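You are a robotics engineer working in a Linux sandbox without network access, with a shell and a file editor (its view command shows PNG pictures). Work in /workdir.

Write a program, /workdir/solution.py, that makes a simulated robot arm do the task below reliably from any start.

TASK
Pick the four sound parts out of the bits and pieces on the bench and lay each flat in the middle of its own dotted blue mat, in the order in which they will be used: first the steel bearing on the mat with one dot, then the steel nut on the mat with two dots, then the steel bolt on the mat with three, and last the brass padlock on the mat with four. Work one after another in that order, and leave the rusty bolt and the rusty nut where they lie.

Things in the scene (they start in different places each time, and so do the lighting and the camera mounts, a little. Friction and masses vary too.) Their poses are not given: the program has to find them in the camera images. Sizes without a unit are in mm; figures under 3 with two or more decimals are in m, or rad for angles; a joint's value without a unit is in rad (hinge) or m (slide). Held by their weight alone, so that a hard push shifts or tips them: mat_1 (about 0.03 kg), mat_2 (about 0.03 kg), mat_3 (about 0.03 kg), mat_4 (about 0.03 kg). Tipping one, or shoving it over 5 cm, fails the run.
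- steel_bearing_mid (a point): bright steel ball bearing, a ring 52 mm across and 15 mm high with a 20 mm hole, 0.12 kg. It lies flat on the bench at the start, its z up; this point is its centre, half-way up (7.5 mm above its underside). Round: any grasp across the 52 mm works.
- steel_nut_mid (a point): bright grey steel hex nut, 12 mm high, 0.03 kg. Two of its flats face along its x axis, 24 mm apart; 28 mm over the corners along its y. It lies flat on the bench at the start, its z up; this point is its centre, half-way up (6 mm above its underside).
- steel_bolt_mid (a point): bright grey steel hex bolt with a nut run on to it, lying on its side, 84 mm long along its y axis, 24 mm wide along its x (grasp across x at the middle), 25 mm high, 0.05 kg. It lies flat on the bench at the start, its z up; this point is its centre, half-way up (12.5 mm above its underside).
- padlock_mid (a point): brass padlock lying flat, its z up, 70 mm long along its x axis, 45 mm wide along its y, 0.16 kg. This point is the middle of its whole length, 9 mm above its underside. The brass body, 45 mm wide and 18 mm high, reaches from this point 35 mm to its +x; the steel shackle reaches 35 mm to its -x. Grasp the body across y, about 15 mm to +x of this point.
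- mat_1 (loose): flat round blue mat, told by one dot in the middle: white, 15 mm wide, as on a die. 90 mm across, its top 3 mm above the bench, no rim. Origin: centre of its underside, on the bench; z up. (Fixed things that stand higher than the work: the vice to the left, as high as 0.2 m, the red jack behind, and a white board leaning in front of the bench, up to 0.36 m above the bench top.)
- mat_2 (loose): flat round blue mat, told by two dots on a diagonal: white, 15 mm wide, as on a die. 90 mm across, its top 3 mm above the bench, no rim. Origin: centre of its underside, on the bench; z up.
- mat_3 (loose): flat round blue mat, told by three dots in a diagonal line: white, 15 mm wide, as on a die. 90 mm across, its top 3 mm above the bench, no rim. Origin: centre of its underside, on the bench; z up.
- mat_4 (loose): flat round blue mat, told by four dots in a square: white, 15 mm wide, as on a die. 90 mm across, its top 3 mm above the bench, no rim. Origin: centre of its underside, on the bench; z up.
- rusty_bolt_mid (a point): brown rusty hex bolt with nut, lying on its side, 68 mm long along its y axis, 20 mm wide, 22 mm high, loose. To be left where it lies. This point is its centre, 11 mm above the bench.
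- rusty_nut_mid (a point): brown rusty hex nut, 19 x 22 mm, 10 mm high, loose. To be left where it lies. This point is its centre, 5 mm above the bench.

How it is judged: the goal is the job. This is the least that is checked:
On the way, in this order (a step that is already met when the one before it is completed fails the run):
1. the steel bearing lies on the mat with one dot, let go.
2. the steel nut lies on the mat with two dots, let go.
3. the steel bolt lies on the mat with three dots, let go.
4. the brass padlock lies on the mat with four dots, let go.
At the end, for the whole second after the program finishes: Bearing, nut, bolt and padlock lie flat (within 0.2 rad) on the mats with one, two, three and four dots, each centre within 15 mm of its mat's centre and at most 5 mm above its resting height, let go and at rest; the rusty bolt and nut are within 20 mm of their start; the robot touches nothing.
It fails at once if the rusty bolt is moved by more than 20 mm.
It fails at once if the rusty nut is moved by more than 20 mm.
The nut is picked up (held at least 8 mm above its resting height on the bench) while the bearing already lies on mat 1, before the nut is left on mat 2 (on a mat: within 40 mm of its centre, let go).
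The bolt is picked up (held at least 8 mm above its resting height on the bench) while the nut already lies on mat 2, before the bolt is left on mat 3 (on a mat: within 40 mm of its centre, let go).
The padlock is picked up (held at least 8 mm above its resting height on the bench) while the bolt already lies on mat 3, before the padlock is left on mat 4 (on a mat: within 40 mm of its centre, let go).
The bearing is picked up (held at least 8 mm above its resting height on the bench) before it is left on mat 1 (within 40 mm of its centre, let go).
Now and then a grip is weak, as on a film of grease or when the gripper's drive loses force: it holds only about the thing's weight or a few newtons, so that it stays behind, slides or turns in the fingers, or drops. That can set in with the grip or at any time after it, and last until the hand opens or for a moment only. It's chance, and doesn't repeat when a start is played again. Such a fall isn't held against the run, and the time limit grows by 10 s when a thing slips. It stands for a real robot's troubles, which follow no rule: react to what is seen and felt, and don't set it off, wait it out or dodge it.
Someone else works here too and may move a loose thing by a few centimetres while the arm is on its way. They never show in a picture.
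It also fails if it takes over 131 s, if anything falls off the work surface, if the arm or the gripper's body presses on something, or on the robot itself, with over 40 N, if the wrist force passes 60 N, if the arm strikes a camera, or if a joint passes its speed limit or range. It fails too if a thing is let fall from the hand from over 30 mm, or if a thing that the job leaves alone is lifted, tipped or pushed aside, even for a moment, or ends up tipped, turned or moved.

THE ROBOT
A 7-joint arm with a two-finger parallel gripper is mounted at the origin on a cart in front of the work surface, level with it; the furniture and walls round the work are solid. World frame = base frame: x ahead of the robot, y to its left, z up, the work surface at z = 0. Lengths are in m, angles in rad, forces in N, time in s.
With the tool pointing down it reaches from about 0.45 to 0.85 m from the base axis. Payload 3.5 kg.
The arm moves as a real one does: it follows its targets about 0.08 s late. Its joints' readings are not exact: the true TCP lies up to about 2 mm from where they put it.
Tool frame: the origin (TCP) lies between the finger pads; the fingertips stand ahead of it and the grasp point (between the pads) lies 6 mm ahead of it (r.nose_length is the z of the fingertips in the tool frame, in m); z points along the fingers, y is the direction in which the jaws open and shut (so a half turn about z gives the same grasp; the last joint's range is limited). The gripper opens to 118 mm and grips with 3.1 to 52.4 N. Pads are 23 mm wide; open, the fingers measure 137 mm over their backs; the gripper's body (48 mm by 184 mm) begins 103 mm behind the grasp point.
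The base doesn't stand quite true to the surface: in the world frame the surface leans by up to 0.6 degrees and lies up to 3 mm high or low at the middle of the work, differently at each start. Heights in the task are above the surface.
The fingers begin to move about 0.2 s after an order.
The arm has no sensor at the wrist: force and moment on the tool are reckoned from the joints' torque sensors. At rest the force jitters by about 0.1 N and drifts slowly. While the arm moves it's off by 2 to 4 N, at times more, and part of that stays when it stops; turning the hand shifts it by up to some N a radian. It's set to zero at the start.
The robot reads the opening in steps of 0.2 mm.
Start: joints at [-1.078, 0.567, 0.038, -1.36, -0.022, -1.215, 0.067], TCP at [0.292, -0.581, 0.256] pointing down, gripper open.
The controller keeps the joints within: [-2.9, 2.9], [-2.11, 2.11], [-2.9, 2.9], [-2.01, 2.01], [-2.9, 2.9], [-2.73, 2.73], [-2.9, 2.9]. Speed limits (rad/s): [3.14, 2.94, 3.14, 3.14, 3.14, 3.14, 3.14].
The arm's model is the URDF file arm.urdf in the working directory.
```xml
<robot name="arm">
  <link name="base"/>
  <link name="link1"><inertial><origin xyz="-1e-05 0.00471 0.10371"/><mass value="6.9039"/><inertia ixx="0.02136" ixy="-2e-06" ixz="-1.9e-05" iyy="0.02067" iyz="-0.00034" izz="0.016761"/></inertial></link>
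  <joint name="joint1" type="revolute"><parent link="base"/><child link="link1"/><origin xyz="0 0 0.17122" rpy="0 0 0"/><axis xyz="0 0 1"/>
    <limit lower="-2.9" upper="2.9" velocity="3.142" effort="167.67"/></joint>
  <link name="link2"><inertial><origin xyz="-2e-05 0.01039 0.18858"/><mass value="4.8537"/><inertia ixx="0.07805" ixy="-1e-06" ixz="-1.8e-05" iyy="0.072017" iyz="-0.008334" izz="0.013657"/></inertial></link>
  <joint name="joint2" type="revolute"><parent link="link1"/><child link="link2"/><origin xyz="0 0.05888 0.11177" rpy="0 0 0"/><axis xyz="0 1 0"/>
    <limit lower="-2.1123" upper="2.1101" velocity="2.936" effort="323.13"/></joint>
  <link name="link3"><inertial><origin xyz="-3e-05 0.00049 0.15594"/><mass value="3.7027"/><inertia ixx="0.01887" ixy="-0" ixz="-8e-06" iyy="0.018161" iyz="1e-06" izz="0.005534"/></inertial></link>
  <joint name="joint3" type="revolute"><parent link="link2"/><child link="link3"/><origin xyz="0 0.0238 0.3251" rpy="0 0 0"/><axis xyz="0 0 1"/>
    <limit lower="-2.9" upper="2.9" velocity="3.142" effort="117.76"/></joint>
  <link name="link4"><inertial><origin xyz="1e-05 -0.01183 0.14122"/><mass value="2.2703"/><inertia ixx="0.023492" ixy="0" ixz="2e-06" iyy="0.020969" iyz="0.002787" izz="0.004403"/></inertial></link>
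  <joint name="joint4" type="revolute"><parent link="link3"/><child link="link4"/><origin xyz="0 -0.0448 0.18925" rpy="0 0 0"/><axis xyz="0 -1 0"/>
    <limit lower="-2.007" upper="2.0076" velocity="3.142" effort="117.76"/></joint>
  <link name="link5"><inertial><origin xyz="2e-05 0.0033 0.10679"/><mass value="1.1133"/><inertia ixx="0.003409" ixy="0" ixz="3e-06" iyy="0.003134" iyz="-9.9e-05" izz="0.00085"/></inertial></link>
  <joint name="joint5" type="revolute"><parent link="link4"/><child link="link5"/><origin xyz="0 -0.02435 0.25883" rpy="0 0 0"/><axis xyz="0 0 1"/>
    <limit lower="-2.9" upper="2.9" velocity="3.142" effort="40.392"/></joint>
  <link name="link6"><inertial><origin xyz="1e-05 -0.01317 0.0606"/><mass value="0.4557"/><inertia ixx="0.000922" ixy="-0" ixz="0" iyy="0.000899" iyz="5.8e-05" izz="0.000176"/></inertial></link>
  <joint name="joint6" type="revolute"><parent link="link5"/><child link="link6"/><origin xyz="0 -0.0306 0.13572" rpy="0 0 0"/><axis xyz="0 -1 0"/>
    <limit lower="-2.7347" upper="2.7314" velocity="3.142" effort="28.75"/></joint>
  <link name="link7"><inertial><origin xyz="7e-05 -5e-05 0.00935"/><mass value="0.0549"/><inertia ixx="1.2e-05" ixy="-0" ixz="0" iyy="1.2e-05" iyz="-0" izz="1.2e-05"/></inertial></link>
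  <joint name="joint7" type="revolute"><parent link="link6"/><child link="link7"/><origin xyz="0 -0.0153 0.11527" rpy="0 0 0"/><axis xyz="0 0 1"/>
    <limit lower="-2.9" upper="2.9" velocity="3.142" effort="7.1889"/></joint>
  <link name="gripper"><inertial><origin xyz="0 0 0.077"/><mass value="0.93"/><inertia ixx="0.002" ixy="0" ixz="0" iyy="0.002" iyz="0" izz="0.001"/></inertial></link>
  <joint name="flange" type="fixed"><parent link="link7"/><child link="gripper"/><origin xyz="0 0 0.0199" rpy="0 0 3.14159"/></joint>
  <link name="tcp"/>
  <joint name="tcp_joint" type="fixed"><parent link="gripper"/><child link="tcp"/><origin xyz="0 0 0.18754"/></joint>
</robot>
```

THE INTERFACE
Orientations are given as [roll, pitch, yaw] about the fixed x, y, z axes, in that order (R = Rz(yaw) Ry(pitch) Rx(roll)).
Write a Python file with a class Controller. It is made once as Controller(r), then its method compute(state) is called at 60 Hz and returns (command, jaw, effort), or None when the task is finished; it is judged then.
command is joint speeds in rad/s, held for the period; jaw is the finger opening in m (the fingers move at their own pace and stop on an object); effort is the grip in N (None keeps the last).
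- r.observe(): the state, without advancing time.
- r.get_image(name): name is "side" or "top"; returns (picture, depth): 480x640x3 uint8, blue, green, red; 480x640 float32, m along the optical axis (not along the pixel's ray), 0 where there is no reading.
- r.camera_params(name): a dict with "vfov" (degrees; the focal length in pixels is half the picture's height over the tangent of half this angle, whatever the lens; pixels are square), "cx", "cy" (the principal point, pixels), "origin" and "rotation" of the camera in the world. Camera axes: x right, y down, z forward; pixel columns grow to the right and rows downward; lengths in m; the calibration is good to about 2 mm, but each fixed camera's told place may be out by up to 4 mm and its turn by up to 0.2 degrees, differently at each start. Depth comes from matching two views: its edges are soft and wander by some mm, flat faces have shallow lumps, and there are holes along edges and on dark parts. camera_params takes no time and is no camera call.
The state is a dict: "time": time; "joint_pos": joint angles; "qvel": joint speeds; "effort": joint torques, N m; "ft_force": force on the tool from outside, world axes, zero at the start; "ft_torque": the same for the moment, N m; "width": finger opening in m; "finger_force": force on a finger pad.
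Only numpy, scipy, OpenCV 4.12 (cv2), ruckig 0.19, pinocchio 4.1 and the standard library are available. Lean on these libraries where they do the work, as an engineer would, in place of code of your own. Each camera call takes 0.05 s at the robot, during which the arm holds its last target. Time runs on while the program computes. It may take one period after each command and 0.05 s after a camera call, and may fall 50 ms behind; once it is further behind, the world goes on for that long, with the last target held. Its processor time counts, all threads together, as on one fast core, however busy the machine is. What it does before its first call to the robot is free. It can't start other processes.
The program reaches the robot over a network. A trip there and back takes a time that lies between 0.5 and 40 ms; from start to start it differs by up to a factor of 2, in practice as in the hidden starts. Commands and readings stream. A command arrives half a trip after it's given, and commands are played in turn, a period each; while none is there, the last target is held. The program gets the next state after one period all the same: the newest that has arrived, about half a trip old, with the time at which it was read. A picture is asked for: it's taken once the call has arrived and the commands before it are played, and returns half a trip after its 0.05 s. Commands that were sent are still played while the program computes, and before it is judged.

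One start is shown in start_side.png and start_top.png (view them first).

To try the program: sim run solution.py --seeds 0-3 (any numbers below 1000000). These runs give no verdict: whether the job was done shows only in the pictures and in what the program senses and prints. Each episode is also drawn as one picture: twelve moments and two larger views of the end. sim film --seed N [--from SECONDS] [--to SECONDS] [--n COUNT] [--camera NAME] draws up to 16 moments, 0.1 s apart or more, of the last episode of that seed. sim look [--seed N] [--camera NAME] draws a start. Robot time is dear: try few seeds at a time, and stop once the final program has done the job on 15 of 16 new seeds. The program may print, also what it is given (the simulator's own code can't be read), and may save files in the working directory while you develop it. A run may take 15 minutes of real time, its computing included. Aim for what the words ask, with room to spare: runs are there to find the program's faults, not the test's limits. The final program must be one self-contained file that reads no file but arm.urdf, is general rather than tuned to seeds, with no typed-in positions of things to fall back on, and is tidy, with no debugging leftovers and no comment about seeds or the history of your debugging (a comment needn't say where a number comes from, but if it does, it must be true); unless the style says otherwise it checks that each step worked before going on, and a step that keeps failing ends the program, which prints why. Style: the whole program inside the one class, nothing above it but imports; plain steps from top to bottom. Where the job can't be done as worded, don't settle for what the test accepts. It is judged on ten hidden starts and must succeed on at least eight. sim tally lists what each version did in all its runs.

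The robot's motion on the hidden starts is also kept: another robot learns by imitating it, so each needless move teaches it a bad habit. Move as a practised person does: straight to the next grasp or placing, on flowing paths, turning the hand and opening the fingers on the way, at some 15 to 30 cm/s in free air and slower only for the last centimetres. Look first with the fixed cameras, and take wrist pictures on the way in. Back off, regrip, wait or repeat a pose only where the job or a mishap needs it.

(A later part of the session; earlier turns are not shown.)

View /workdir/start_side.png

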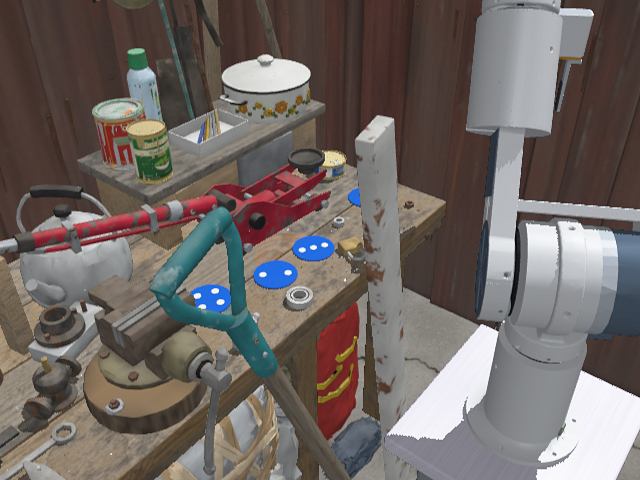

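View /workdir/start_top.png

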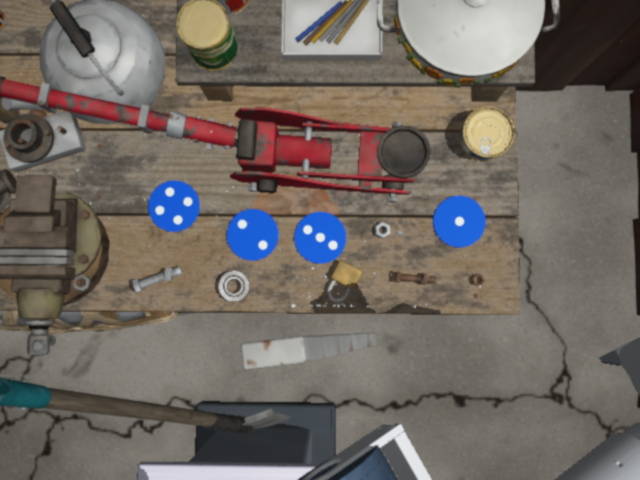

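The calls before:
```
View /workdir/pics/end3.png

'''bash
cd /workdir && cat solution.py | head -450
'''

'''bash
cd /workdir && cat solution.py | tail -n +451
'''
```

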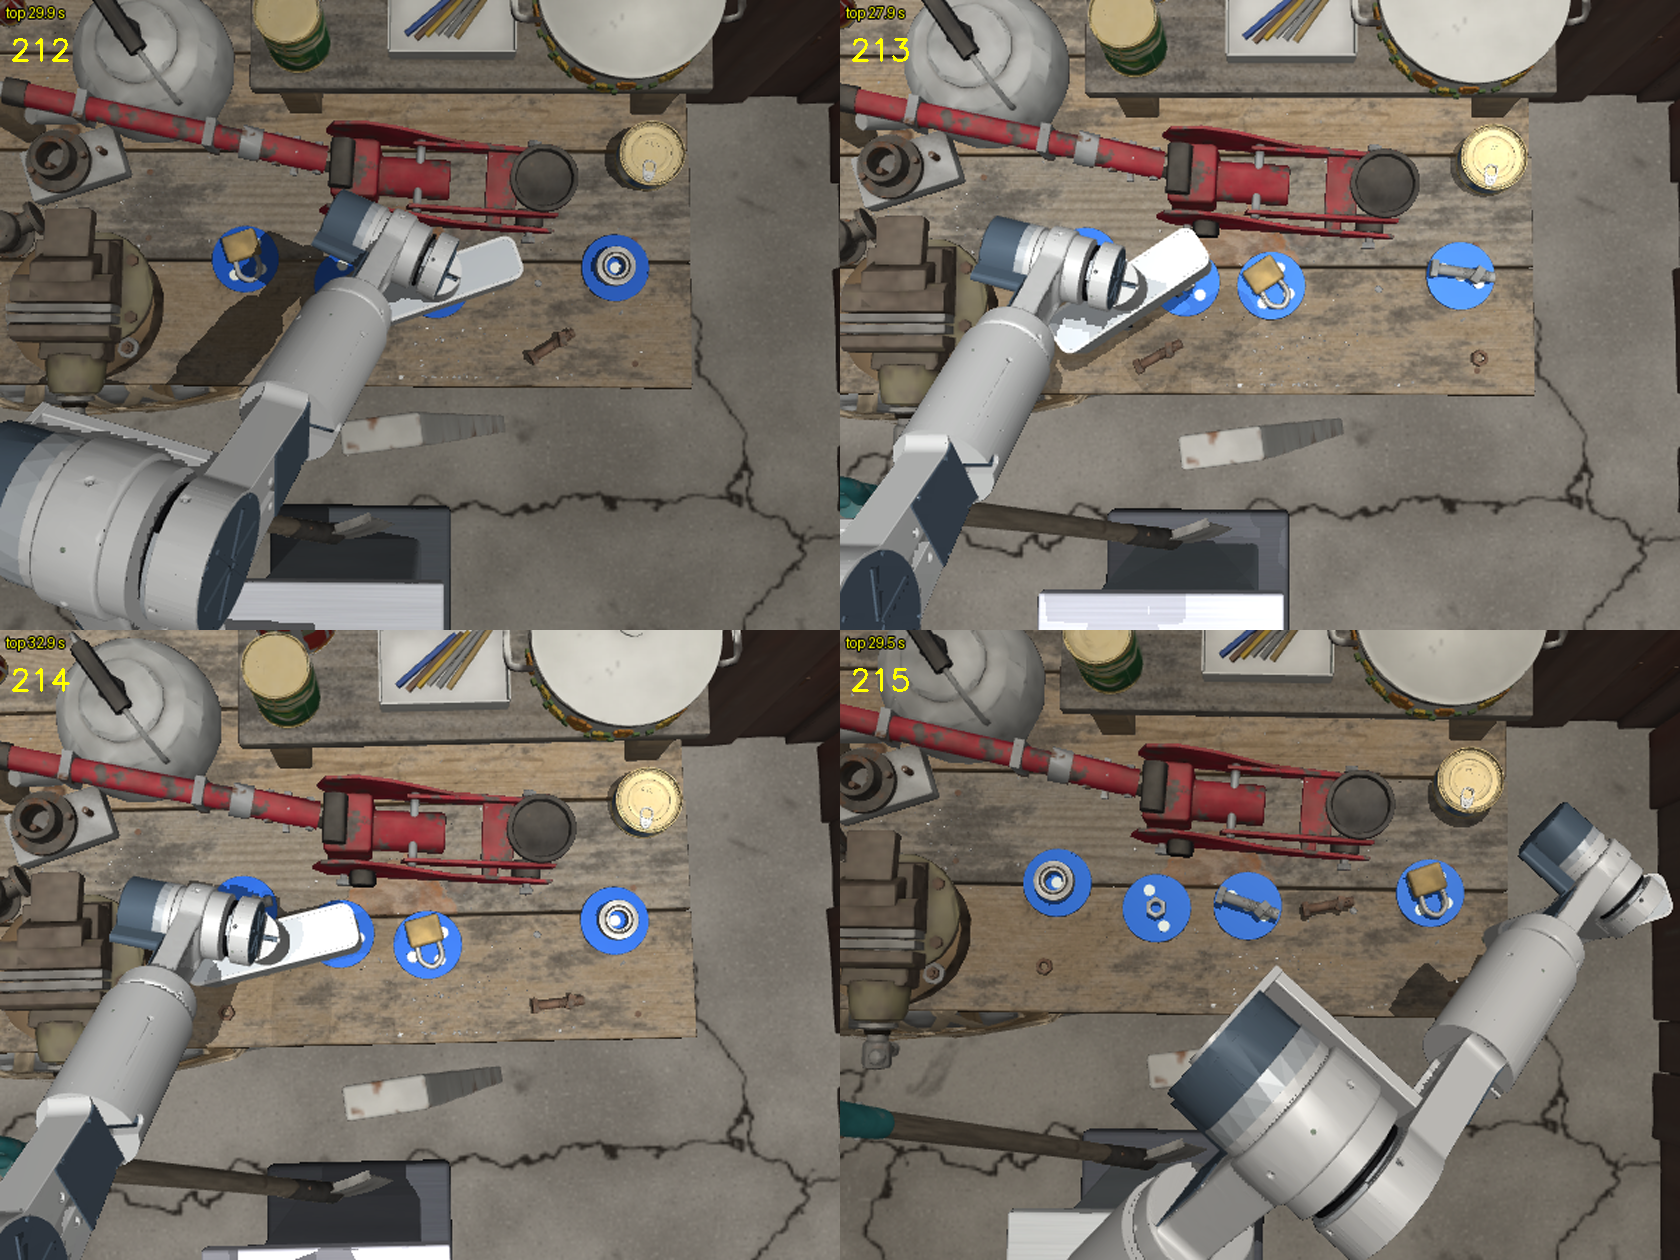

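```text
import itertools
from types import SimpleNamespace

import cv2
import numpy as np
import pinocchio as pin
import ruckig
from scipy.spatial import cKDTree
from scipy.spatial.transform import Rotation


class Controller:
    """Lays the bearing, nut, bolt and padlock on the mats with one to four dots.

    The job is a generator that yields one joint-speed command per period.
    A hand pose is [x, y, z, roll, pitch, yaw, swivel]: the point between the
    fingertips, the hand's lean from straight down, its turn about the vertical,
    and the angle of joint 3. A part's place is [x, y, yaw]; its yaw is that of a
    hand whose jaws shut across it.
    """

    class Failure(Exception):
        """A step cannot be done; the program ends and prints why."""

    DT = 1 / 60
    LAG = 2                  # periods by which a picture shows the arm behind its target
    TRIES = 5                # attempts at one part before giving up
    GRIP = 30.0              # N
    WEAK = 5.0               # N on the pads, below which a grip will not hold
    SPEED = 0.28             # m/s in free air
    JOINT_SPEED = 1.6        # rad/s
    CREEP = 0.022            # m/s where a touch is possible
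    FEEL = 0.010             # m/s where a touch is expected
    TOUCH = 4.5              # N of upward force that count as a touch
    TRAVEL = 0.048           # fingertips above the bench between two places
    MARGIN = 0.020           # clearance wanted between the arm and fixed things
    CENTRED = 0.010          # a part further than this from its mat's centre is laid again
    MAT_RADIUS, MAT_TOP = 0.045, 0.003
    AREA = np.array([0.56, -0.10]), np.array([0.20, 0.52])   # searched: centre, half size

    # In the order of work. centre, top: heights of the part's middle and of its visible
    # outline; radius: half its length; offset: from its middle to the grasp, along the pads;
    # widths: what the jaws may read on it; gap: fingertips above its underside;
    # period: turn that maps its outline on itself; turn: step between equal grasps (degrees);
    # roll_cost: how much a sideways lean of the hand is shunned (it can topple the bolt);
    # shown: share of its outline that must be in view to place it.
    PARTS = {
        "bearing": SimpleNamespace(dots=1, centre=0.0075, top=0.013, radius=0.026, offset=0.0, opening=0.080,
                                   widths=(0.0495, 0.056), gap=0.004, period=0, turn=15, roll_cost=13, shown=0.3),
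        "nut": SimpleNamespace(dots=2, centre=0.006, top=0.010, radius=0.014, offset=0.0, opening=0.052,
                               widths=(0.021, 0.030), gap=0.003, period=60, turn=60, roll_cost=13, shown=0.9),
        "bolt": SimpleNamespace(dots=3, centre=0.0125, top=0.014, radius=0.043, offset=-0.002, opening=0.050,
                                widths=(0.012, 0.029), gap=0.004, period=360, turn=180, roll_cost=45, shown=0.8),
        "padlock": SimpleNamespace(dots=4, centre=0.009, top=0.014, radius=0.040, offset=0.016, opening=0.072,
                                   widths=(0.041, 0.049), gap=0.004, period=360, turn=180, roll_cost=13, shown=0.7),
    }

    def __init__(self, r):
        cv2.setNumThreads(1)
        self.model = pin.buildModelFromUrdf("arm.urdf")
        self.data = self.model.createData()
        self.tcp = self.model.getFrameId("tcp")
        self.templates = {name: [(yaw, self.template(name, yaw, 0.002))
                                 for yaw in np.radians(np.arange(0, max(part.period, 1), 10))]
                          for name, part in self.PARTS.items()}
        self.r = r
        self.nose = r.nose_length
        self.state = r.observe()
        self.q = self.state["joint_pos"].copy()
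        self.pose = self.pose_of(self.q)
        self.jaw = self.state["width"]
        self.shape = self.arm_shape(self.jaw)
        self.parts = {}              # name -> place in the camera's reckoning; absent while lost
        self.lost = {}               # name -> where a lost part was last known to be
        self.mats = {}               # name of the part -> centre of its mat
        self.dots = {}               # name of the part -> its mat's dots, from the mat's centre
        self.laid = {}               # name -> where the hand left it, until a picture confirms it
        self.bias = np.zeros(2)      # the camera's reckoning minus the arm's
        self.bench_felt = False
        self.steps = self.job()

    def compute(self, state):
        self.state = state
        try:
            speeds = next(self.steps, None)
        except self.Failure as why:
            print(f"Stopped at {state['time']:.1f} s: {why}")
            return None
        return None if speeds is None else (speeds, self.jaw, self.GRIP)

    def say(self, text):
        print(f"{self.state['time']:5.1f} s  {text}")

    # ------------------------------------------------------------------ the job

    def job(self):
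        self.survey()
        tries = dict.fromkeys(self.PARTS, 0)
        while self.next_part() or self.laid:
            name = self.next_part()
            if name is None:
                yield from self.check_laid_parts()
                continue
            tries[name] += 1
            if tries[name] > self.TRIES:
                raise self.Failure(f"the {name} is not on its mat after {self.TRIES} attempts")
            if name not in self.parts:
                yield from self.search(name)
                if self.next_part() != name:
                    continue
            grasp = yield from self.reach(name)
            if grasp and (yield from self.grip(name, grasp)) and (yield from self.carry(name, grasp)):
                yield from self.release(name, grasp)
        self.say("all four parts are seen in the middle of their mats")

    def next_part(self):
        """The first part that is not known to lie in the middle of its mat."""
        for name in self.PARTS:
            if name not in self.parts or np.linalg.norm(self.parts[name][:2] - self.mats[name]) > self.CENTRED:
                return name
        return None

    def survey(self):
        """Measure the bench, the fixed things, the mats and the parts before moving."""
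        self.camera = self.r.camera_params("top")
        self.camera["matrix"] = Rotation.from_euler("xyz", self.camera["rotation"]).as_matrix()
        focal = 240 / np.tan(np.radians(self.camera["vfov"]) / 2)
        self.lens = np.array([[focal, 0, self.camera["cx"]], [0, focal, self.camera["cy"]], [0, 0, 1]])
        pixels = np.dstack([*np.meshgrid(np.arange(640), np.arange(480)), np.ones((480, 640))])
        self.rays = (pixels @ (self.camera["matrix"] @ np.linalg.inv(self.lens)).T).astype(np.float32)
        picture, depth = self.r.get_image("top")
        self.measure_bench(picture, depth)
        self.map_obstacles(depth)
        view = self.read(picture, depth)
        self.count_mats(view)
        self.find_rust(view)
        for name in self.PARTS:
            place = self.find_part(view, name, *self.AREA)
            if place is not None:
                self.parts[name] = place

    def reach(self, name):
        """Bring the open fingers down round the part. Returns the grasp, or None after a mishap."""
        part = self.PARTS[name]
        self.shape = self.arm_shape(part.opening)
        for _ in range(self.TRIES):
            grasp = self.choose_grasp(name)
            # Until the bench has been felt its height is uncertain: go on down to it.
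            beyond = 0.0 if self.bench_felt else part.gap + 0.009
            watched = grasp.place[:2], part.radius
            path = self.plan(grasp.pose + self.along_fingers(grasp.pose, beyond), watched=watched,
                             creep=2 * part.centre + beyond, feel=0.001 if self.bench_felt else 0.014)
            looks = self.schedule_looks(path, watched, [name])
            result = yield from self.follow(
                path, looks, jaw=part.opening,
                changed=lambda: self.next_part() != name or self.differs(name, grasp.place))
            if result != "changed":
                break
            if self.next_part() != name or name not in self.parts:
                return None
            self.say(f"the {name} has been moved: aiming anew")
        else:
            return None

        if result == "touched":
            early = self.touch_height - grasp.pose[2]
            if early > 0.005:
                self.say(f"a finger met something {early * 1000:.0f} mm above the {name}'s grasp")
                self.lost[name] = self.parts.pop(name)[:2]
                return None
            self.plane[2] += early + part.gap
            self.bench_felt = True
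            grasp.pose[2] += early + part.gap
            # Aiming higher for a moment overcomes the joints' friction.
            yield from self.nudge(grasp.pose + [0, 0, 0.003, 0, 0, 0, 0])
            yield from self.nudge(grasp.pose)
        elif not self.bench_felt:
            raise self.Failure("the fingers did not find the bench")
        return grasp

    def grip(self, name, grasp):
        """Shut the jaws, looking meanwhile, and check that they hold the part."""
        narrowest, widest = self.PARTS[name].widths
        yield from self.set_jaws(0.0, look_at=self.others(name))
        deadline = self.state["time"] + 1.5
        while (self.state["finger_force"] < 0.7 * self.GRIP and self.state["width"] > narrowest
               and self.state["time"] < deadline):
            yield np.zeros(7)
        yield from self.wait(0.08)
        grasp.width = self.state["width"]
        grasp.gap += self.measured_height() - grasp.pose[2]
        grasp.pose[2] = self.measured_height()
        if not narrowest < grasp.width < widest:
            self.say(f"the jaws missed the {name} (opening {grasp.width * 1000:.0f} mm)")
            self.lost[name] = self.parts.pop(name)[:2]
            self.plane[2], self.bench_felt = 0.0, False      # the hand may have stopped too high
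        elif self.next_part() == name:
            return True
        yield from self.set_jaws(self.PARTS[name].opening)
        return False

    def carry(self, name, grasp):
        """Take the part to its mat and lower it until it rests there."""
        del self.parts[name]
        for _ in range(self.TRIES):
            mat = self.mats[name].copy()
            goal = self.choose_placing(name, grasp)[1]
            if goal is None:
                raise self.Failure(f"there is no room to lay the {name} on its mat")
            # Aim a little low, into light contact, but not so low that the fingertips reach the mat.
            beyond = min(0.0025, grasp.gap - 0.0015)
            path = self.plan(goal - [0, 0, beyond, 0, 0, 0, 0], creep=0.010 + beyond, feel=0.0015 + beyond)
            result = yield from self.follow(
                path, self.schedule_looks(path, (mat, 0.02), []),
                changed=lambda: (self.gave_way(grasp) or self.empty_handed()
                                 or np.linalg.norm(self.mats[name] - mat) > 0.004))
            if self.gave_way(grasp) and result == "changed":
                self.say(f"the grip on the {name} gave way at once: gripping again")
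                self.parts[name] = grasp.place
                risen = self.measured_height() - grasp.pose[2]
                yield from self.nudge(grasp.pose - self.along_fingers(grasp.pose, risen))
                break
            if self.empty_handed():
                self.say(f"the {name} slipped out of the fingers")
                self.lost[name] = self.pose_of(self.state["joint_pos"])[:2]
                break
            if result == "changed":
                self.say(f"the {name}'s mat has been moved: aiming anew")
            elif self.pose[2] > goal[2] + 0.022:
                self.say(f"the {name} met something too high to let go")
            else:
                return True
        else:
            raise self.Failure(f"the {name} cannot be set down on its mat")
        yield from self.set_jaws(self.PARTS[name].opening)
        return False

    def release(self, name, grasp):
        """Let go. The part counts as laid until a picture says otherwise."""
        self.parts[name] = np.r_[self.mats[name], grasp.place[2] + self.pose[5] - grasp.pose[5]]
        self.laid[name] = np.r_[self.mats[name] - self.bias, self.pose[5]]
        yield from self.set_jaws(grasp.width + 0.020, look_at=self.others(name))
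        self.say(f"the {name} is laid on mat {self.PARTS[name].dots}")

    def check_laid_parts(self):
        """Draw the hand aside and look at a laid part that no picture has confirmed yet."""
        name = next(iter(self.laid))
        yield from self.draw_aside(self.mats[name], self.MAT_RADIUS + 0.01)
        self.look(self.PARTS)
        if name in self.laid:
            self.lost[name] = self.mats[name]
            yield from self.search(name)

    def search(self, name):
        """Find a lost part: look where it was last, then from further and further aside."""
        spot = self.lost.get(name, self.mats[name])
        for centre, radius in ((spot, 0.07), (spot, 0.14), (spot + [0, 0.2], 0.1), (spot - [0, 0.2], 0.1)):
            yield from self.draw_aside(centre, radius)
            view = self.look(self.others(name))
            place = self.find_part(view, name, *self.AREA)
            if place is not None:
                self.note(name, place)
                return
        raise self.Failure(f"the {name} is nowhere to be seen")

    def others(self, name):
        return [other for other in self.PARTS if other != name]

    def empty_handed(self):
        return self.state["width"] < 0.004

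    def gave_way(self, grasp):
        """Whether the pads have gone slack before the part has left the spot where it lay."""
        return (self.state["finger_force"] < self.WEAK and self.measured_height() < grasp.pose[2] + 0.004
                and np.linalg.norm(self.pose[:2] - grasp.pose[:2]) < 0.012)

    def differs(self, name, place):
        """Whether the part is lost, or no longer at this place."""
        if name not in self.parts:
            return True
        period = np.radians(self.PARTS[name].turn)
        turned = (self.parts[name][2] - place[2] + period / 2) % period - period / 2
        return np.linalg.norm(self.parts[name][:2] - place[:2]) > 0.003 or abs(turned) > 0.2

    # ------------------------------------------------------------------ moving

    def follow(self, path, looks=None, jaw=None, changed=lambda: False):
        """Play a path, taking pictures on the way. Returns "arrived", "touched" or "changed"."""
        yield from self.wait_for_open_jaws()
        forces = []
        for i, pose in enumerate(itertools.chain(path.poses, [path.poses[-1]] * 6)):
            if jaw is not None and i == path.under_way:
                self.jaw = jaw
            yield self.step_to(pose)
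            if looks and i in looks:
                self.look(looks[i])
            if changed():
                return "changed"
            forces.append(self.state["ft_force"][2])
            if i > path.guarded and np.mean(forces[-2:]) - np.median(forces[-24:-6]) > self.TOUCH:
                self.touch_height = self.measured_height()
                back = self.touch_height + 0.001 - self.pose[2]
                yield from self.nudge(self.pose + [0, 0, back, 0, 0, 0, 0], periods=1 + int(abs(back) / 0.005))
                return "touched"
        return "arrived"

    def step_to(self, pose):
        """Joint speeds that bring the target to this pose in one period."""
        q = self.solve(pose, self.q)
        if q is None or np.any(np.abs(q - self.q) > 0.9 * self.model.velocityLimit * self.DT):
            raise self.Failure("the arm cannot follow its path")
        speeds = (q - self.q) / self.DT
        self.q, self.pose = q, pose.copy()
        return speeds

    def measured_height(self):
        return self.pose_of(self.state["joint_pos"])[2]

    def nudge(self, pose, periods=6):
        for between in np.linspace(self.pose, pose, periods + 1)[1:]:
            yield self.step_to(between)

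    def wait(self, seconds):
        for _ in range(round(seconds / self.DT)):
            yield np.zeros(7)

    def set_jaws(self, opening, look_at=()):
        """Give the jaws their order, and use the time they take for a picture."""
        self.jaw = opening
        yield np.zeros(7)
        if look_at:
            self.look(look_at)

    def wait_for_open_jaws(self):
        yield np.zeros(7)
        deadline = self.state["time"] + 1.5
        while self.state["width"] < self.jaw - 0.008:
            if self.state["time"] > deadline:
                raise self.Failure("the jaws do not open")
            yield np.zeros(7)

    def draw_aside(self, centre, radius):
        """Go to the nearest raised pose that leaves this disc of the bench in view."""
        if self.pose[2] > self.TRAVEL - 0.01 and self.open_view(self.q, centre) > radius:
            return
        middle = np.mean([mat[0] for mat in self.mats.values()]) - self.MAT_RADIUS
        for y in self.pose[1] + np.array(sorted(np.arange(-0.5, 0.5, 0.02), key=abs)):
            for yaw in (self.pose[5], np.pi * round(self.pose[5] / np.pi), 0.0):
                pose = np.array([middle, y, self.TRAVEL + 0.03, 0, 0, yaw, self.swivel(y)])
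                q = self.solve(pose)
                if (q is not None and self.open_view(q, centre) > radius and self.clearance(q) > self.MARGIN
                        and self.route(self.raised(self.pose), pose, 1.0)[1] is not None):
                    yield from self.follow(self.plan(pose))
                    return

    # ------------------------------------------------------------------ planning

    def choose_grasp(self, name):
        """The grasp with the least turning and leaning that keeps clear, here and at the mat."""
        part, place = self.PARTS[name], self.parts[name].copy()
        yaws = place[2] + np.radians(np.arange(-720, 720, part.turn))
        # The hand's body hides least and has most room when it lies along y. Pitch keeps the pads
        # flat on the part and so costs less than roll. More swivel reaches nearer the base.
        options = sorted((self.turning(self.pose[5], yaw) + abs(np.sin(yaw)) + 2 * abs(pitch) + 5 * pitch ** 2
                          + part.roll_cost * abs(roll) - 2.5 * more, (roll, pitch, yaw, self.swivel(place[1]) + more))
                         for yaw in yaws if abs(yaw) < 3.3
                         for pitch in np.radians(range(-30, 31, 6))
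                         for roll in np.radians([0, -4, 4])
                         for more in (0.0, -0.35))
        neighbours = self.neighbours(name)
        best, least = None, np.inf
        for cost, angles in options:
            if cost >= least:
                break
            grasp, crowding = self.grasp_at(name, place, angles, neighbours)
            cost += crowding + self.risk(grasp.pose)
            if cost < least:
                cost += self.choose_placing(name, grasp, least - cost)[0]
            if cost < least:
                cost += self.route(self.raised(self.pose), self.raised(grasp.pose), least - cost)[0]
            if cost < least:
                best, least = grasp, cost
        if best is None:
            raise self.Failure(f"there is no room to grasp the {name} and lay it down")
        return best

    def grasp_at(self, name, place, angles, neighbours):
        """The grasp with this attitude, and a cost for fingers near other things or high on the part."""
        part, (roll, pitch, yaw, _) = self.PARTS[name], angles
        spot = place[:2] + part.offset * self.heading(place[2])
        outline = np.array([spot + along * self.heading(yaw) + across * self.heading(yaw + np.pi / 2)
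                            for along in (-0.0115, 0, 0.0115)
                            for across in (-part.opening / 2 - 0.01, part.opening / 2 + 0.01)])
        support = self.mat_height(place[None, :2], 0.0)
        floor = max(support, self.mat_height(outline, 0.004))
        lowest_corner = 0.0115 * abs(np.sin(pitch)) + (part.opening / 2 + 0.01) * abs(np.sin(roll))
        tips = floor + part.gap + lowest_corner
        pose = np.r_[spot - self.bias, self.bench(spot) + support + part.centre, angles]
        pose += self.along_fingers(pose, support + part.centre - tips)
        crowding = (400 * max(0.0, 0.012 - neighbours.query(outline)[0].min()) + 500 * (floor - support)
                    + 500 * max(0.0, tips - support - part.centre + 0.001))
        return SimpleNamespace(pose=pose, place=place, gap=floor + part.gap - support,
                               level=self.bench(spot) + support - self.plane[2]), crowding

    def choose_placing(self, name, grasp, least=np.inf):
        """Cost and pose of laying the part on its mat, turned about the vertical as little as will do."""
        mat, best = self.mats[name], None
        rise = self.bench(mat) + self.MAT_TOP - self.plane[2] - grasp.level
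        # The jaws centre the part between them; along the pads it stays where it was gripped.
        lever = (grasp.pose[:2] - grasp.place[:2] + self.bias) @ self.heading(grasp.pose[5])
        for turn in np.radians(sorted(range(-105, 106, 15), key=abs)):
            if self.turning(grasp.pose[5], grasp.pose[5] + turn) >= least:
                continue
            spot = mat - self.bias + lever * self.heading(grasp.pose[5] + turn)
            pose = np.r_[spot, grasp.pose[2:6] + [rise, 0, 0, turn], self.swivel(mat[1])]
            cost = self.turning(grasp.pose[5], pose[5]) + self.risk(pose)
            if cost < least:
                cost += self.route(self.raised(grasp.pose), self.raised(pose), least - cost)[0]
            if cost < least:
                best, least = pose, cost
        return (np.inf, None) if best is None else (least, best)

    @staticmethod
    def turning(start, end):
        """Cost of turning the hand, higher if that winds the wrist up towards its limit."""
        return 0.6 * abs(end - start) + 0.5 * max(0.0, abs(end) - 1.8)

    def risk(self, pose):
        """Cost of too little clearance at a low pose and above it; infinite if they cannot be taken."""
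        clearance = self.MARGIN
        for each in (pose, self.raised(pose)):
            q = self.solve(each, spare=0.025)
            clearance = min(clearance, 0.0 if q is None else self.clearance(q))
            if clearance < 0.004:
                return np.inf
        return self.tightness(clearance)

    def tightness(self, clearance):
        lack = max(0.0, 1 - clearance / self.MARGIN)
        return 8 * lack ** 2 + 2 * lack

    def plan(self, goal, creep=0.0, feel=0.0, watched=None):
        """One flowing path: up along the fingers, over, and down, slowly for the last `creep` and `feel`."""
        up, over = self.raised(self.pose), self.raised(goal)
        if np.abs(up - over).max() < 0.003:          # already over the goal
            up, over = self.pose, goal + self.along_fingers(goal, goal[2] - self.pose[2])
        curve = self.route(up, over, watched=watched)[1]
        postures = None if curve is None else self.postures(curve, spare=0.005)
        if postures is None:
            raise self.Failure("there is no clear path for the arm")
```

```text
        # A stride is as long as the fingertips' way or, where that takes longer, the busiest joint's.
        strides = np.maximum(np.linalg.norm(np.diff(curve[:, :3], axis=0), axis=1),
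                             np.abs(np.diff(postures, axis=0)).max(axis=1) * self.SPEED / self.JOINT_SPEED)
        lengths = np.r_[0, np.cumsum(strides + 1e-9)]
        rising = self.stroke(up[2] - self.pose[2], 0.18)
        crossing = self.stroke(lengths[-1], self.SPEED)
        sinking = self.descent(over[2] - goal[2], creep, feel)
        start_over = int(0.45 * len(rising))
        start_down = max(start_over + len(crossing) - 20, len(rising))
        count = max(start_over + len(crossing), start_down + len(sinking))

        def timed(progress, start):
            return np.interp(np.arange(count), start + np.arange(len(progress)), progress, left=0.0)

        travelled = timed(crossing, start_over) * lengths[-1]
        poses = np.column_stack([np.interp(travelled, lengths, column) for column in curve.T])
        poses += np.outer(timed(rising, 0) - 1, up - self.pose) + np.outer(timed(sinking, start_down), goal - over)
        return SimpleNamespace(poses=poses, under_way=start_over + len(crossing) // 3,
                               guarded=start_down + 8 if creep else np.inf)

    def descent(self, drop, creep, feel):
        """Progress from 0 to 1, period by period, of a descent that slows down in two steps."""
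        if drop < 1e-4:
            return np.ones(1)
        depths = np.maximum(0.0, drop - np.array([drop, creep, feel, 0.0]))
        times = np.r_[0, np.cumsum(np.diff(depths) / [0.11, self.CREEP, self.FEEL])]
        progress = np.interp(np.arange(0, times[-1] + self.DT, self.DT), times, depths) / drop
        smoothing = np.hanning(18)
        return np.cumsum(np.convolve(np.diff(progress), smoothing / smoothing.sum()))

    def route(self, start, end, least=np.inf, watched=None):
        """Cost and poses of the straightest curve between two raised poses that keeps clear of fixed things.

        It loses height early, and bends a little more if that gives a good late view of the watched disc.
        """
        s = np.linspace(0, 1, 61)[:, None]
        best = None
        # A curve bows along x: early, late, and at the very last.
        shapes = 3 * s * (1 - s) * np.hstack([1 - s, s, 1.8 * s ** 3])
        sizes = (0, -0.035, 0.04, -0.07, 0.08, 0.14, 0.22)
        bows = list(itertools.product(sizes, sizes, [0]))
        if watched:
            bows += itertools.product((0, 0.08, 0.14), [0], (0.1, 0.16, 0.22))
        for cost, bow in sorted((np.linalg.norm(bow), bow) for bow in bows):
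            if cost >= least:
                break
            curve = start + s * (end - start)
            curve[:, 2:3] -= s * (1 - s) * max(0.0, start[2] - end[2])
            curve[:, 0] += shapes @ bow
            postures = self.postures(curve[::3], spare=0.012)
            if postures is None:
                continue
            if watched:
                cost -= 4 * max([-0.15] + [self.view_merit(pose, q, watched) for pose, q in zip(curve[::3], postures)])
            if cost < least:
                clearances = [self.clearance(q) for q in postures]
                at_ends = min(self.MARGIN, clearances[0], clearances[-1]) - 0.003
                cost += max(0.0, self.tightness(min(clearances)) - self.tightness(at_ends))
                if cost < least and min(clearances) > min(0.003, at_ends):
                    best, least = curve, cost
        return (np.inf, None) if best is None else (least, best)

    def stroke(self, length, speed):
        """Progress from 0 to 1, period by period, of a jerk-limited move."""
        if length < 1e-4:
            return np.ones(1)
        move, trajectory = ruckig.InputParameter(1), ruckig.Trajectory(1)
        move.target_position, move.max_velocity = [length], [speed]
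        move.max_acceleration, move.max_jerk = [0.8], [5.0]
        ruckig.Ruckig(1).calculate(move, trajectory)
        times = np.linspace(0, trajectory.duration, int(trajectory.duration / self.DT) + 2)[1:]
        return np.array([trajectory.at_time(t)[0][0] for t in times]) / length

    def view_merit(self, pose, q, watched):
        """At most zero: less if the arm hides the watched disc or its surroundings, or is still far from it."""
        centre, radius = watched
        to_go = np.linalg.norm(pose[:3] - [*centre, 0])
        return min(0.0, self.open_view(q, centre) - radius - 0.025) - max(0.0, to_go - 0.17) - 0.05 * to_go

    def schedule_looks(self, path, watched, names):
        """Look at the goal late on the way in, and at laid parts that are still unconfirmed."""
        ticks = np.arange(18, min(len(path.poses), path.guarded + 10), 2)
        postures = dict(zip(ticks, self.postures(path.poses[ticks], spare=0.0) or []))
        looks = {}
        moments = [tick for tick, q in postures.items() if self.open_view(q, watched[0]) > 0]
        if moments:
            best = max(moments, key=lambda tick: self.view_merit(path.poses[tick], postures[tick], watched))
            looks[best] = names + list(self.laid)
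        for name in self.laid:
            seen = [tick for tick, q in postures.items()
                    if self.open_view(q, self.mats[name]) > 0.7 * self.PARTS[name].radius]
            # A picture is taken at the end of the path in any case.
            if seen and seen[-1] < ticks[-1] and not set(seen) & set(looks):
                looks[seen[len(seen) // 2]] = names + [name]
        return {tick + self.LAG: wanted for tick, wanted in looks.items()}

    def raised(self, pose):
        return pose - self.along_fingers(pose, max(0.0, self.bench(pose[:2]) + self.TRAVEL - pose[2]))

    def along_fingers(self, pose, depth):
        """The change of pose that goes this much deeper in the direction of the fingers."""
        axis = self.attitude(pose)[:, 2]
        return np.r_[axis * depth / -axis[2], np.zeros(4)]

    def neighbours(self, name):
        """Points on the other loose parts, for the fingers to keep away from."""
        points = [self.rust]
        for other, place in self.parts.items():
            if other != name:
                drawing = self.template(other, place[2], 0.002)
                points.append(place[:2] + 0.002 * (np.argwhere(abs(drawing) > 0.3) - len(drawing) // 2))
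        return cKDTree(np.vstack(points))

    def mat_height(self, points, margin):
        """Height of the mats if one lies under any of these points."""
        distances = np.linalg.norm(points[:, None] - np.array(list(self.mats.values())), axis=2)
        return self.MAT_TOP if distances.min() < self.MAT_RADIUS + margin else 0.0

    def bench(self, xy):
        return self.plane[:2] @ (xy - self.middle) + self.plane[2]

    @staticmethod
    def heading(yaw):
        return np.array([np.cos(yaw), np.sin(yaw)])

    # ------------------------------------------------------------------ the arm

    @staticmethod
    def attitude(pose):
        return pin.rpy.rpyToMatrix(np.pi + pose[3], pose[4], pose[5])

    @staticmethod
    def swivel(y):
        """The elbow swings aside to let the hand come near the base, and back to clear the camera's view."""
        return np.interp(y, [-0.4, 0.0], [0.0, -0.4])

    def pose_of(self, q):
        pin.framesForwardKinematics(self.model, self.data, q)
        tool = self.data.oMf[self.tcp]
        angles = pin.rpy.matrixToRpy(tool.rotation @ np.diag([1.0, -1, -1]))
        return np.r_[tool.act(np.array([0, 0, self.nose])), angles, q[2]]

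    def solve(self, pose, guess=None, spare=0.005):
        """Joint angles for a pose, at least `spare` inside their range, or None."""
        azimuth = np.arctan2(pose[1], pose[0])
        usual = [azimuth + 0.35, 0.75, 0, -1.85, 0.5, -0.6, azimuth - pose[5] - 0.4]
        q = np.array(usual if guess is None else guess)
        q[2] = pose[6]
        attitude = self.attitude(pose)
        position = pose[:3] - self.nose * attitude[:, 2]
        free = [0, 1, 3, 4, 5, 6]
        for _ in range(20):
            pin.framesForwardKinematics(self.model, self.data, q)
            tool = self.data.oMf[self.tcp]
            error = np.concatenate([position - tool.translation, pin.log3(attitude @ tool.rotation.T)])
            if error @ error < 1e-11:
                inside = np.all(np.abs(q) < np.minimum(self.model.upperPositionLimit, -self.model.lowerPositionLimit) - spare)
                return q if inside and q[5] < -0.2 - 4 * spare else None      # joint 6 near zero is singular
            jacobian = pin.computeFrameJacobian(self.model, self.data, q, self.tcp, pin.LOCAL_WORLD_ALIGNED)
            step = np.linalg.solve(jacobian[:, free], error)
            q[free] += step / max(1.0, np.abs(step).max() / 0.4)
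        return None

    def postures(self, poses, spare):
        """Joint angles along a row of poses, or None if the arm cannot take them all."""
        row = [None]
        for pose in poses:
            row.append(self.solve(pose, row[-1], spare))
            if row[-1] is None:
                return None
        return row[1:]

    def arm_shape(self, opening):
        """Balls [x, y, z, radius] that outline the hand (tool frame), forearm (joint 5) and elbow (joint 4)."""
        hand = [(x, y, z, 0.003) for x in (-0.023, 0.023) for y in np.linspace(-0.091, 0.091, 9)
                for z in (-0.099, -0.14, -0.185)]
        hand += [(0, y, z, 0.003) for y in np.linspace(-0.091, 0.091, 9) for z in (-0.099, -0.14, -0.185)]
        hand += [(0, y, z, 0.012) for y in (-opening / 2, opening / 2) for z in (-0.07, -0.035, 0.0)]
        hand += [(0, 0, z, 0.03) for z in (-0.21, -0.245, -0.28)]
        forearm = [(0, y, 0.136, 0.037) for y in (-0.045, -0.015, 0.015, 0.05)]
        forearm += [(0, 0, z, 0.03) for z in (0.09, 0.055, -0.17, -0.21)]
        forearm += [(0, 0, z, 0.048) for z in (0.01, -0.03, -0.07, -0.11)]
        elbow = [(0, y, 0, 0.07) for y in (-0.01, 0.05, 0.11)]
        return [np.array(balls) for balls in (hand, forearm, elbow)]

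    def balls(self, q):
        pin.framesForwardKinematics(self.model, self.data, q)
        frames = self.data.oMf[self.tcp], self.data.oMi[5], self.data.oMi[4]
        centres = [balls[:, :3] @ frame.rotation.T + frame.translation for balls, frame in zip(self.shape, frames)]
        return np.vstack(centres), np.concatenate([balls[:, 3] for balls in self.shape])

    def clearance(self, q):
        centres, radii = self.balls(q)
        return (self.obstacles.query(centres, distance_upper_bound=0.08)[0] - radii).min()

    def open_view(self, q, centre):
        """Radius of the disc of the bench round this point that the arm leaves open to the camera."""
        centres, radii = self.balls(q)
        eye = self.camera["origin"]
        scale = eye[2] / (eye[2] - centres[:, 2])
        cast = eye[:2] + (centres[:, :2] - eye[:2]) * scale[:, None]
        return np.min(np.linalg.norm(cast - centre, axis=1) - radii * scale) - 0.012

    # ------------------------------------------------------------------ seeing

    def look(self, names):
        """Take a picture; bring the mats and the named parts up to date as far as they are in view."""
        view = self.read(*self.r.get_image("top"))
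        for name in self.mats:
            self.track_mat(view, name)
        for name in names:
            expected = self.parts.get(name, self.lost.get(name, self.mats[name]))
            place = self.find_part(view, name, expected[:2], np.full(2, self.PARTS[name].radius + 0.065))
            if place is not None or name in self.parts and self.vacated(view, name, expected):
                self.note(name, place)
        return view

    def note(self, name, place):
        """Record a sighting, or that the part is gone. A part just laid shows the camera's bias."""
        left = self.laid.pop(name, None)
        if place is None:
            self.say(f"the {name} is not where it was")
            self.lost[name] = self.parts.pop(name)[:2]
            return
        self.parts[name] = place
        if left is not None:
            across = self.heading(left[2] + np.pi / 2)       # the jaws centred it in this direction
            error = (place[:2] - left[:2]) @ across
            if abs(error) < 0.012:
                self.bias += (error - self.bias @ across) * across
            self.say(f"the {name} is seen {np.linalg.norm(place[:2] - self.mats[name]) * 1000:.1f} mm from its mat's centre")

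    def measure_bench(self, picture, depth):
        """Fit the bench's plane and take its colour. Depth gives the lean; the height is felt later."""
        points = (self.camera["origin"] + self.rays * depth[..., None])[::3, ::3]
        on_bench = (depth[::3, ::3] > 0) & (np.abs(points[..., 2]) < 0.03)
        points, colours = points[on_bench], self.chroma(picture)[::3, ::3][on_bench]
        self.middle = np.median(points[:, :2], axis=0)
        design = np.c_[points[:, :2] - self.middle, np.ones(len(points))]
        flat = np.ones(len(points), bool)
        for tolerance in (0.015, 0.01, 0.007, 0.007):
            fit = np.linalg.lstsq(design[flat], points[flat, 2], rcond=None)[0]
            flat = np.abs(design @ fit - points[:, 2]) < tolerance
        self.plane = np.r_[fit[:2], 0.0]
        self.depth_offset = fit[2]
        self.wood = np.median(colours[flat & (points[:, 0] < self.middle[0]) & (colours[:, 0] > 0)], axis=0)

    def map_obstacles(self, depth):
        """Columns of points under everything, the arm apart, that stands higher than the parts."""
        nearest = cv2.erode(np.where(depth > 0, depth, np.float32(9)), np.ones((7, 7), np.uint8))
        depth = cv2.medianBlur(np.where(depth > 0, depth, nearest), 3)
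        points = (self.camera["origin"] + self.rays * depth[..., None]).reshape(-1, 3) - [0, 0, self.depth_offset]
        points = points[(points[:, 2] > 0.04) & (points[:, 2] < 0.45) & (points[:, 0] > 0.25)]
        points = points[np.linalg.norm(points[:, :2] - self.pose[:2], axis=1) > 0.16]
        cells, index = np.unique(np.round(points[:, :2] / 0.006) @ [1, 1j], return_inverse=True)
        tops = np.zeros(len(cells))
        np.maximum.at(tops, index, points[:, 2])
        columns = np.vstack([np.c_[0.006 * cells.real, 0.006 * cells.imag, tops - down][tops > down]
                             for down in np.arange(0, 0.45, 0.012)])
        self.obstacles = cKDTree(columns, balanced_tree=False)

    @staticmethod
    def chroma(picture):
        """Red-blue, green-blue and red-green shares of each pixel: shadows leave them alone."""
        blue, green, red = cv2.split(picture.astype(np.float32) + 1)
        total = blue + green + red
        return cv2.merge([(red - blue) / total, (green - blue) / total, (red - green) / total])

    def read(self, picture, depth):
        """Maps, from 0 to 1, of what each pixel shows."""
        warm, yellow, red = (channel - np.float32(wood) for channel, wood in zip(cv2.split(self.chroma(picture)), self.wood))
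        height = np.float32(self.camera["origin"][2] - self.depth_offset) + self.rays[..., 2] * depth
        high = cv2.morphologyEx(((height > 0.042) & (depth > 0)).astype(np.uint8), cv2.MORPH_OPEN, np.ones((2, 2)))
        holes = cv2.morphologyEx((depth == 0).astype(np.uint8), cv2.MORPH_OPEN, np.ones((3, 3)))
        hidden = cv2.dilate(high, np.ones((5, 5))) | (holes & cv2.dilate(high, np.ones((21, 21))))
        free = (1 - hidden).astype(np.float32)
        floor = ((height < -0.03) & (depth > 0)).astype(np.uint8)
        bench = free * (1 - (floor | (holes & cv2.dilate(floor, np.ones((21, 21))))))
        steel = np.clip((-0.035 - warm) / 0.055, 0, 1) * np.clip((warm + 0.36) / 0.2, 0, 1) * bench
        # Specks and the mats' dots are as grey as steel, but smaller than a part and wholly in view.
        core = cv2.morphologyEx((steel > 0.6).astype(np.uint8), cv2.MORPH_OPEN, np.ones((2, 2)))
        _, labels, stats, _ = cv2.connectedComponentsWithStats(core | cv2.dilate(hidden, np.ones((5, 5))))
        large = stats[:, cv2.CC_STAT_AREA] > 0.00026 * (self.lens[0, 0] / self.camera["origin"][2]) ** 2
        large[0] = False
        steel *= cv2.dilate(large[labels].astype(np.uint8), np.ones((5, 5)))
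        brass = np.clip((yellow - 0.02) / 0.04, 0, 1) * bench
        return SimpleNamespace(free=free, metal={**dict.fromkeys(self.PARTS, steel), "padlock": steel - brass},
                               blue=(warm < -0.3) * bench, rust=(red > 0.027) * bench)

    def flatten(self, image, centre, half, cell, height):
        """The image redrawn on a level grid round `centre`; rows run along x and columns along y."""
        count = np.round(half / cell).astype(int) * np.ones(2, int)
        corner = np.r_[centre - count * cell, self.bench(centre) + height] - self.camera["origin"]
        to_pixels = self.lens @ self.camera["matrix"].T @ np.c_[[0, cell, 0], [cell, 0, 0], corner]
        return cv2.warpPerspective(image, to_pixels, tuple(2 * count[::-1] + 1),
                                   flags=cv2.WARP_INVERSE_MAP | cv2.INTER_LINEAR)

    def vacated(self, view, name, place):
        """Whether enough of this place is in view to say that the part no longer lies there."""
        cell, part = 0.002, self.PARTS[name]
        template = self.template(name, place[2], cell)
        free, image = (self.flatten(layer, place[:2], len(template) // 2 * cell, cell, part.top)
                       for layer in (view.free, view.metal[name]))
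        shown = np.sum(free * template ** 2)
        return shown > 0.6 * np.sum(template ** 2) and np.sum(image * template) < 0.3 * shown

    def count_mats(self, view):
        """Find the blue discs and tell them apart by their dots."""
        cell = 0.0015
        blue = (self.flatten(view.blue, *self.AREA, cell, self.MAT_TOP) > 0.5).astype(np.uint8)
        contours, tree = cv2.findContours(blue, cv2.RETR_CCOMP, cv2.CHAIN_APPROX_NONE)
        dots = [(contour[:, 0, ::-1].mean(axis=0) - np.array(blue.shape) // 2) * cell + self.AREA[0]
                for contour, link in zip(contours, tree[0] if contours else [])
                if link[3] >= 0 and cv2.contourArea(contour) * cell ** 2 > 0.0001]
        for dot in dots:
            centre = self.find_mat(view, dot, [])
            if centre is not None:
                pattern = [other - centre for other in dots if np.linalg.norm(other - centre) < self.MAT_RADIUS]
                for name, part in self.PARTS.items():
                    if part.dots == len(pattern):
                        self.mats[name], self.dots[name] = centre, np.array(pattern)
        if len(self.mats) < len(self.PARTS):
            raise self.Failure("the four mats are not all in view")

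    def track_mat(self, view, name):
        centre = self.find_mat(view, self.mats[name], [mat for other, mat in self.mats.items() if other != name])
        if centre is not None:
            if name in self.laid and np.linalg.norm(centre - self.mats[name]) > 0.004:
                self.say(f"the {name}'s mat has been moved")
            self.mats[name] = centre

    def find_mat(self, view, near, others):
        """Centre of the mat near a point, from as much of its rim as is in view, or None."""
        cell, half = 0.0015, 0.11
        blue = cv2.GaussianBlur(self.flatten(view.blue, near, half, cell, self.MAT_TOP), (5, 5), 0)
        free = cv2.erode(self.flatten(view.free, near, half, cell, self.MAT_TOP), np.ones((5, 5))) > 0.9
        rim = (cv2.Canny((255 * blue).astype(np.uint8), 150, 300) > 0) & free
        inward = np.column_stack([cv2.Sobel(blue, -1, 0, 1)[rim], cv2.Sobel(blue, -1, 1, 0)[rim]])
        points = near + cell * (np.argwhere(rim) - len(blue) // 2)
        votes = points + self.MAT_RADIUS * inward / (np.linalg.norm(inward, axis=1, keepdims=True) + 1e-9)
        usable = np.linalg.norm(votes - near, axis=1) < 0.06
        for other in others:
            usable &= np.linalg.norm(votes - other, axis=1) > 0.03
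        points, votes = points[usable], votes[usable]
        if len(votes) < 60:
            return None
        centre = votes[cKDTree(votes).query_ball_point(votes, 0.004, return_length=True).argmax()]
        agreeing = np.linalg.norm(votes - centre, axis=1) < 0.009
        if agreeing.sum() < 60:
            return None
        points = points[agreeing]
        for _ in range(3):
            distances = np.linalg.norm(points - centre, axis=1)
            outward = (points - centre) / distances[:, None]
            centre = centre + np.linalg.lstsq(outward, distances - self.MAT_RADIUS, rcond=None)[0]
        return centre

    def find_rust(self, view):
        """Points on the rusty parts: red-brown patches of their size."""
        cell = 0.002
        rust = (self.flatten(view.rust, *self.AREA, cell, 0.01) > 0.5).astype(np.uint8)
        _, labels, stats, _ = cv2.connectedComponentsWithStats(rust)
        area = stats[:, cv2.CC_STAT_AREA] * cell ** 2
        patches = ((area > 0.0001) & (area < 0.0014))[labels]
        self.rust = self.AREA[0] + cell * (np.argwhere(patches) - np.array(rust.shape) // 2)

    def template(self, name, yaw, cell):
        """A part's outline from above, on a grid like that of flatten: steel 1, brass -1."""
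        count = round((self.PARTS[name].radius + 0.007) / cell)
        x, y = 1000 * cell / 2 * (np.mgrid[:4 * count + 2, :4 * count + 2] - 2 * count - 0.5)
        u, v = x * np.cos(yaw) + y * np.sin(yaw), y * np.cos(yaw) - x * np.sin(yaw)      # mm
        ring = np.hypot(u, v)
        if name == "bearing":
            drawing = (ring < 26.5) & (ring > 10)
        elif name == "nut":
            drawing = (abs(v) < 12.5) & (abs(v) / 2 + abs(u) * 0.866 < 12.5) & (ring > 6)
        elif name == "bolt":
            drawing = (abs(u) < 42.5) & (abs(v) < np.where((u < -32) | (abs(u - 19) < 6), 11.5, 7.5))
        else:
            shackle = (u < 0) & (abs(np.hypot(np.minimum(u + 17, 0), v) - 15) < 3.5)
            drawing = 1.0 * shackle - ((u > 0) & (u < 35) & (abs(v) < 22.5))
        drawing = cv2.resize(drawing.astype(np.float32), None, fx=0.5, fy=0.5, interpolation=cv2.INTER_AREA)
        return cv2.GaussianBlur(drawing, (0, 0), 0.0012 / cell)

    def find_part(self, view, name, centre, half):
        """The part's place within a window of the bench, by matching its outline, or None."""
        part, cell = self.PARTS[name], 0.002
        window, free = (self.flatten(layer, centre, half, cell, part.top) for layer in (view.metal[name], view.free))
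        least, place = np.inf, None
        for yaw, template in self.templates[name]:
            misfits = cv2.matchTemplate(window, template, cv2.TM_SQDIFF)
            if free.min() < 1:       # outline that is hidden counts for less than outline that is missing
                misfits -= 0.4 * cv2.matchTemplate(1 - free, template ** 2, cv2.TM_CCORR)
            misfit, _, (column, row), _ = cv2.minMaxLoc(misfits)
            if misfit < least:
                cells = np.array([row, column]) + len(template) // 2 - np.array(window.shape) // 2
                least, place = misfit, np.r_[centre + cell * cells, yaw]
        return self.refine(view, name, place)

    def refine(self, view, name, place):
        """Fit the outline closely near this place. None if too little of it shows or it fits badly."""
        part, cell = self.PARTS[name], 0.001
        template = self.template(name, place[2], cell)
        middle, border = len(template) // 2, 6
        window, free = (self.flatten(layer, place[:2], (middle + border) * cell, cell, part.top)
                        for layer in (view.metal[name], view.free))
        shown = np.average(free[border:-border, border:-border], weights=abs(template))
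        if shown < part.shown:
            return None
        usable = (free > 0.9).astype(np.uint8)
        for dot in np.vstack([self.mats[other] + self.dots[other] for other in self.mats]):
            row, column = np.round((dot - place[:2]) / cell + middle + border)
            cv2.circle(usable, (int(column), int(row)), 9, 0, -1)
        try:
            match, warp = cv2.findTransformECC(
                template, window, np.float32([[1, 0, border], [0, 1, border]]),
                cv2.MOTION_EUCLIDEAN if part.period else cv2.MOTION_TRANSLATION,
                (cv2.TERM_CRITERIA_COUNT | cv2.TERM_CRITERIA_EPS, 15, 1e-4), usable, 3)
        except cv2.error:
            return None
        if match < 0.97 - 0.17 * shown:          # the less of it shows, the better it must fit
            return None
        shift = cell * (warp @ [middle, middle, 1] - middle - border)[::-1]
        return place + np.r_[shift, -np.arctan2(warp[1, 0], warp[0, 0])]
```

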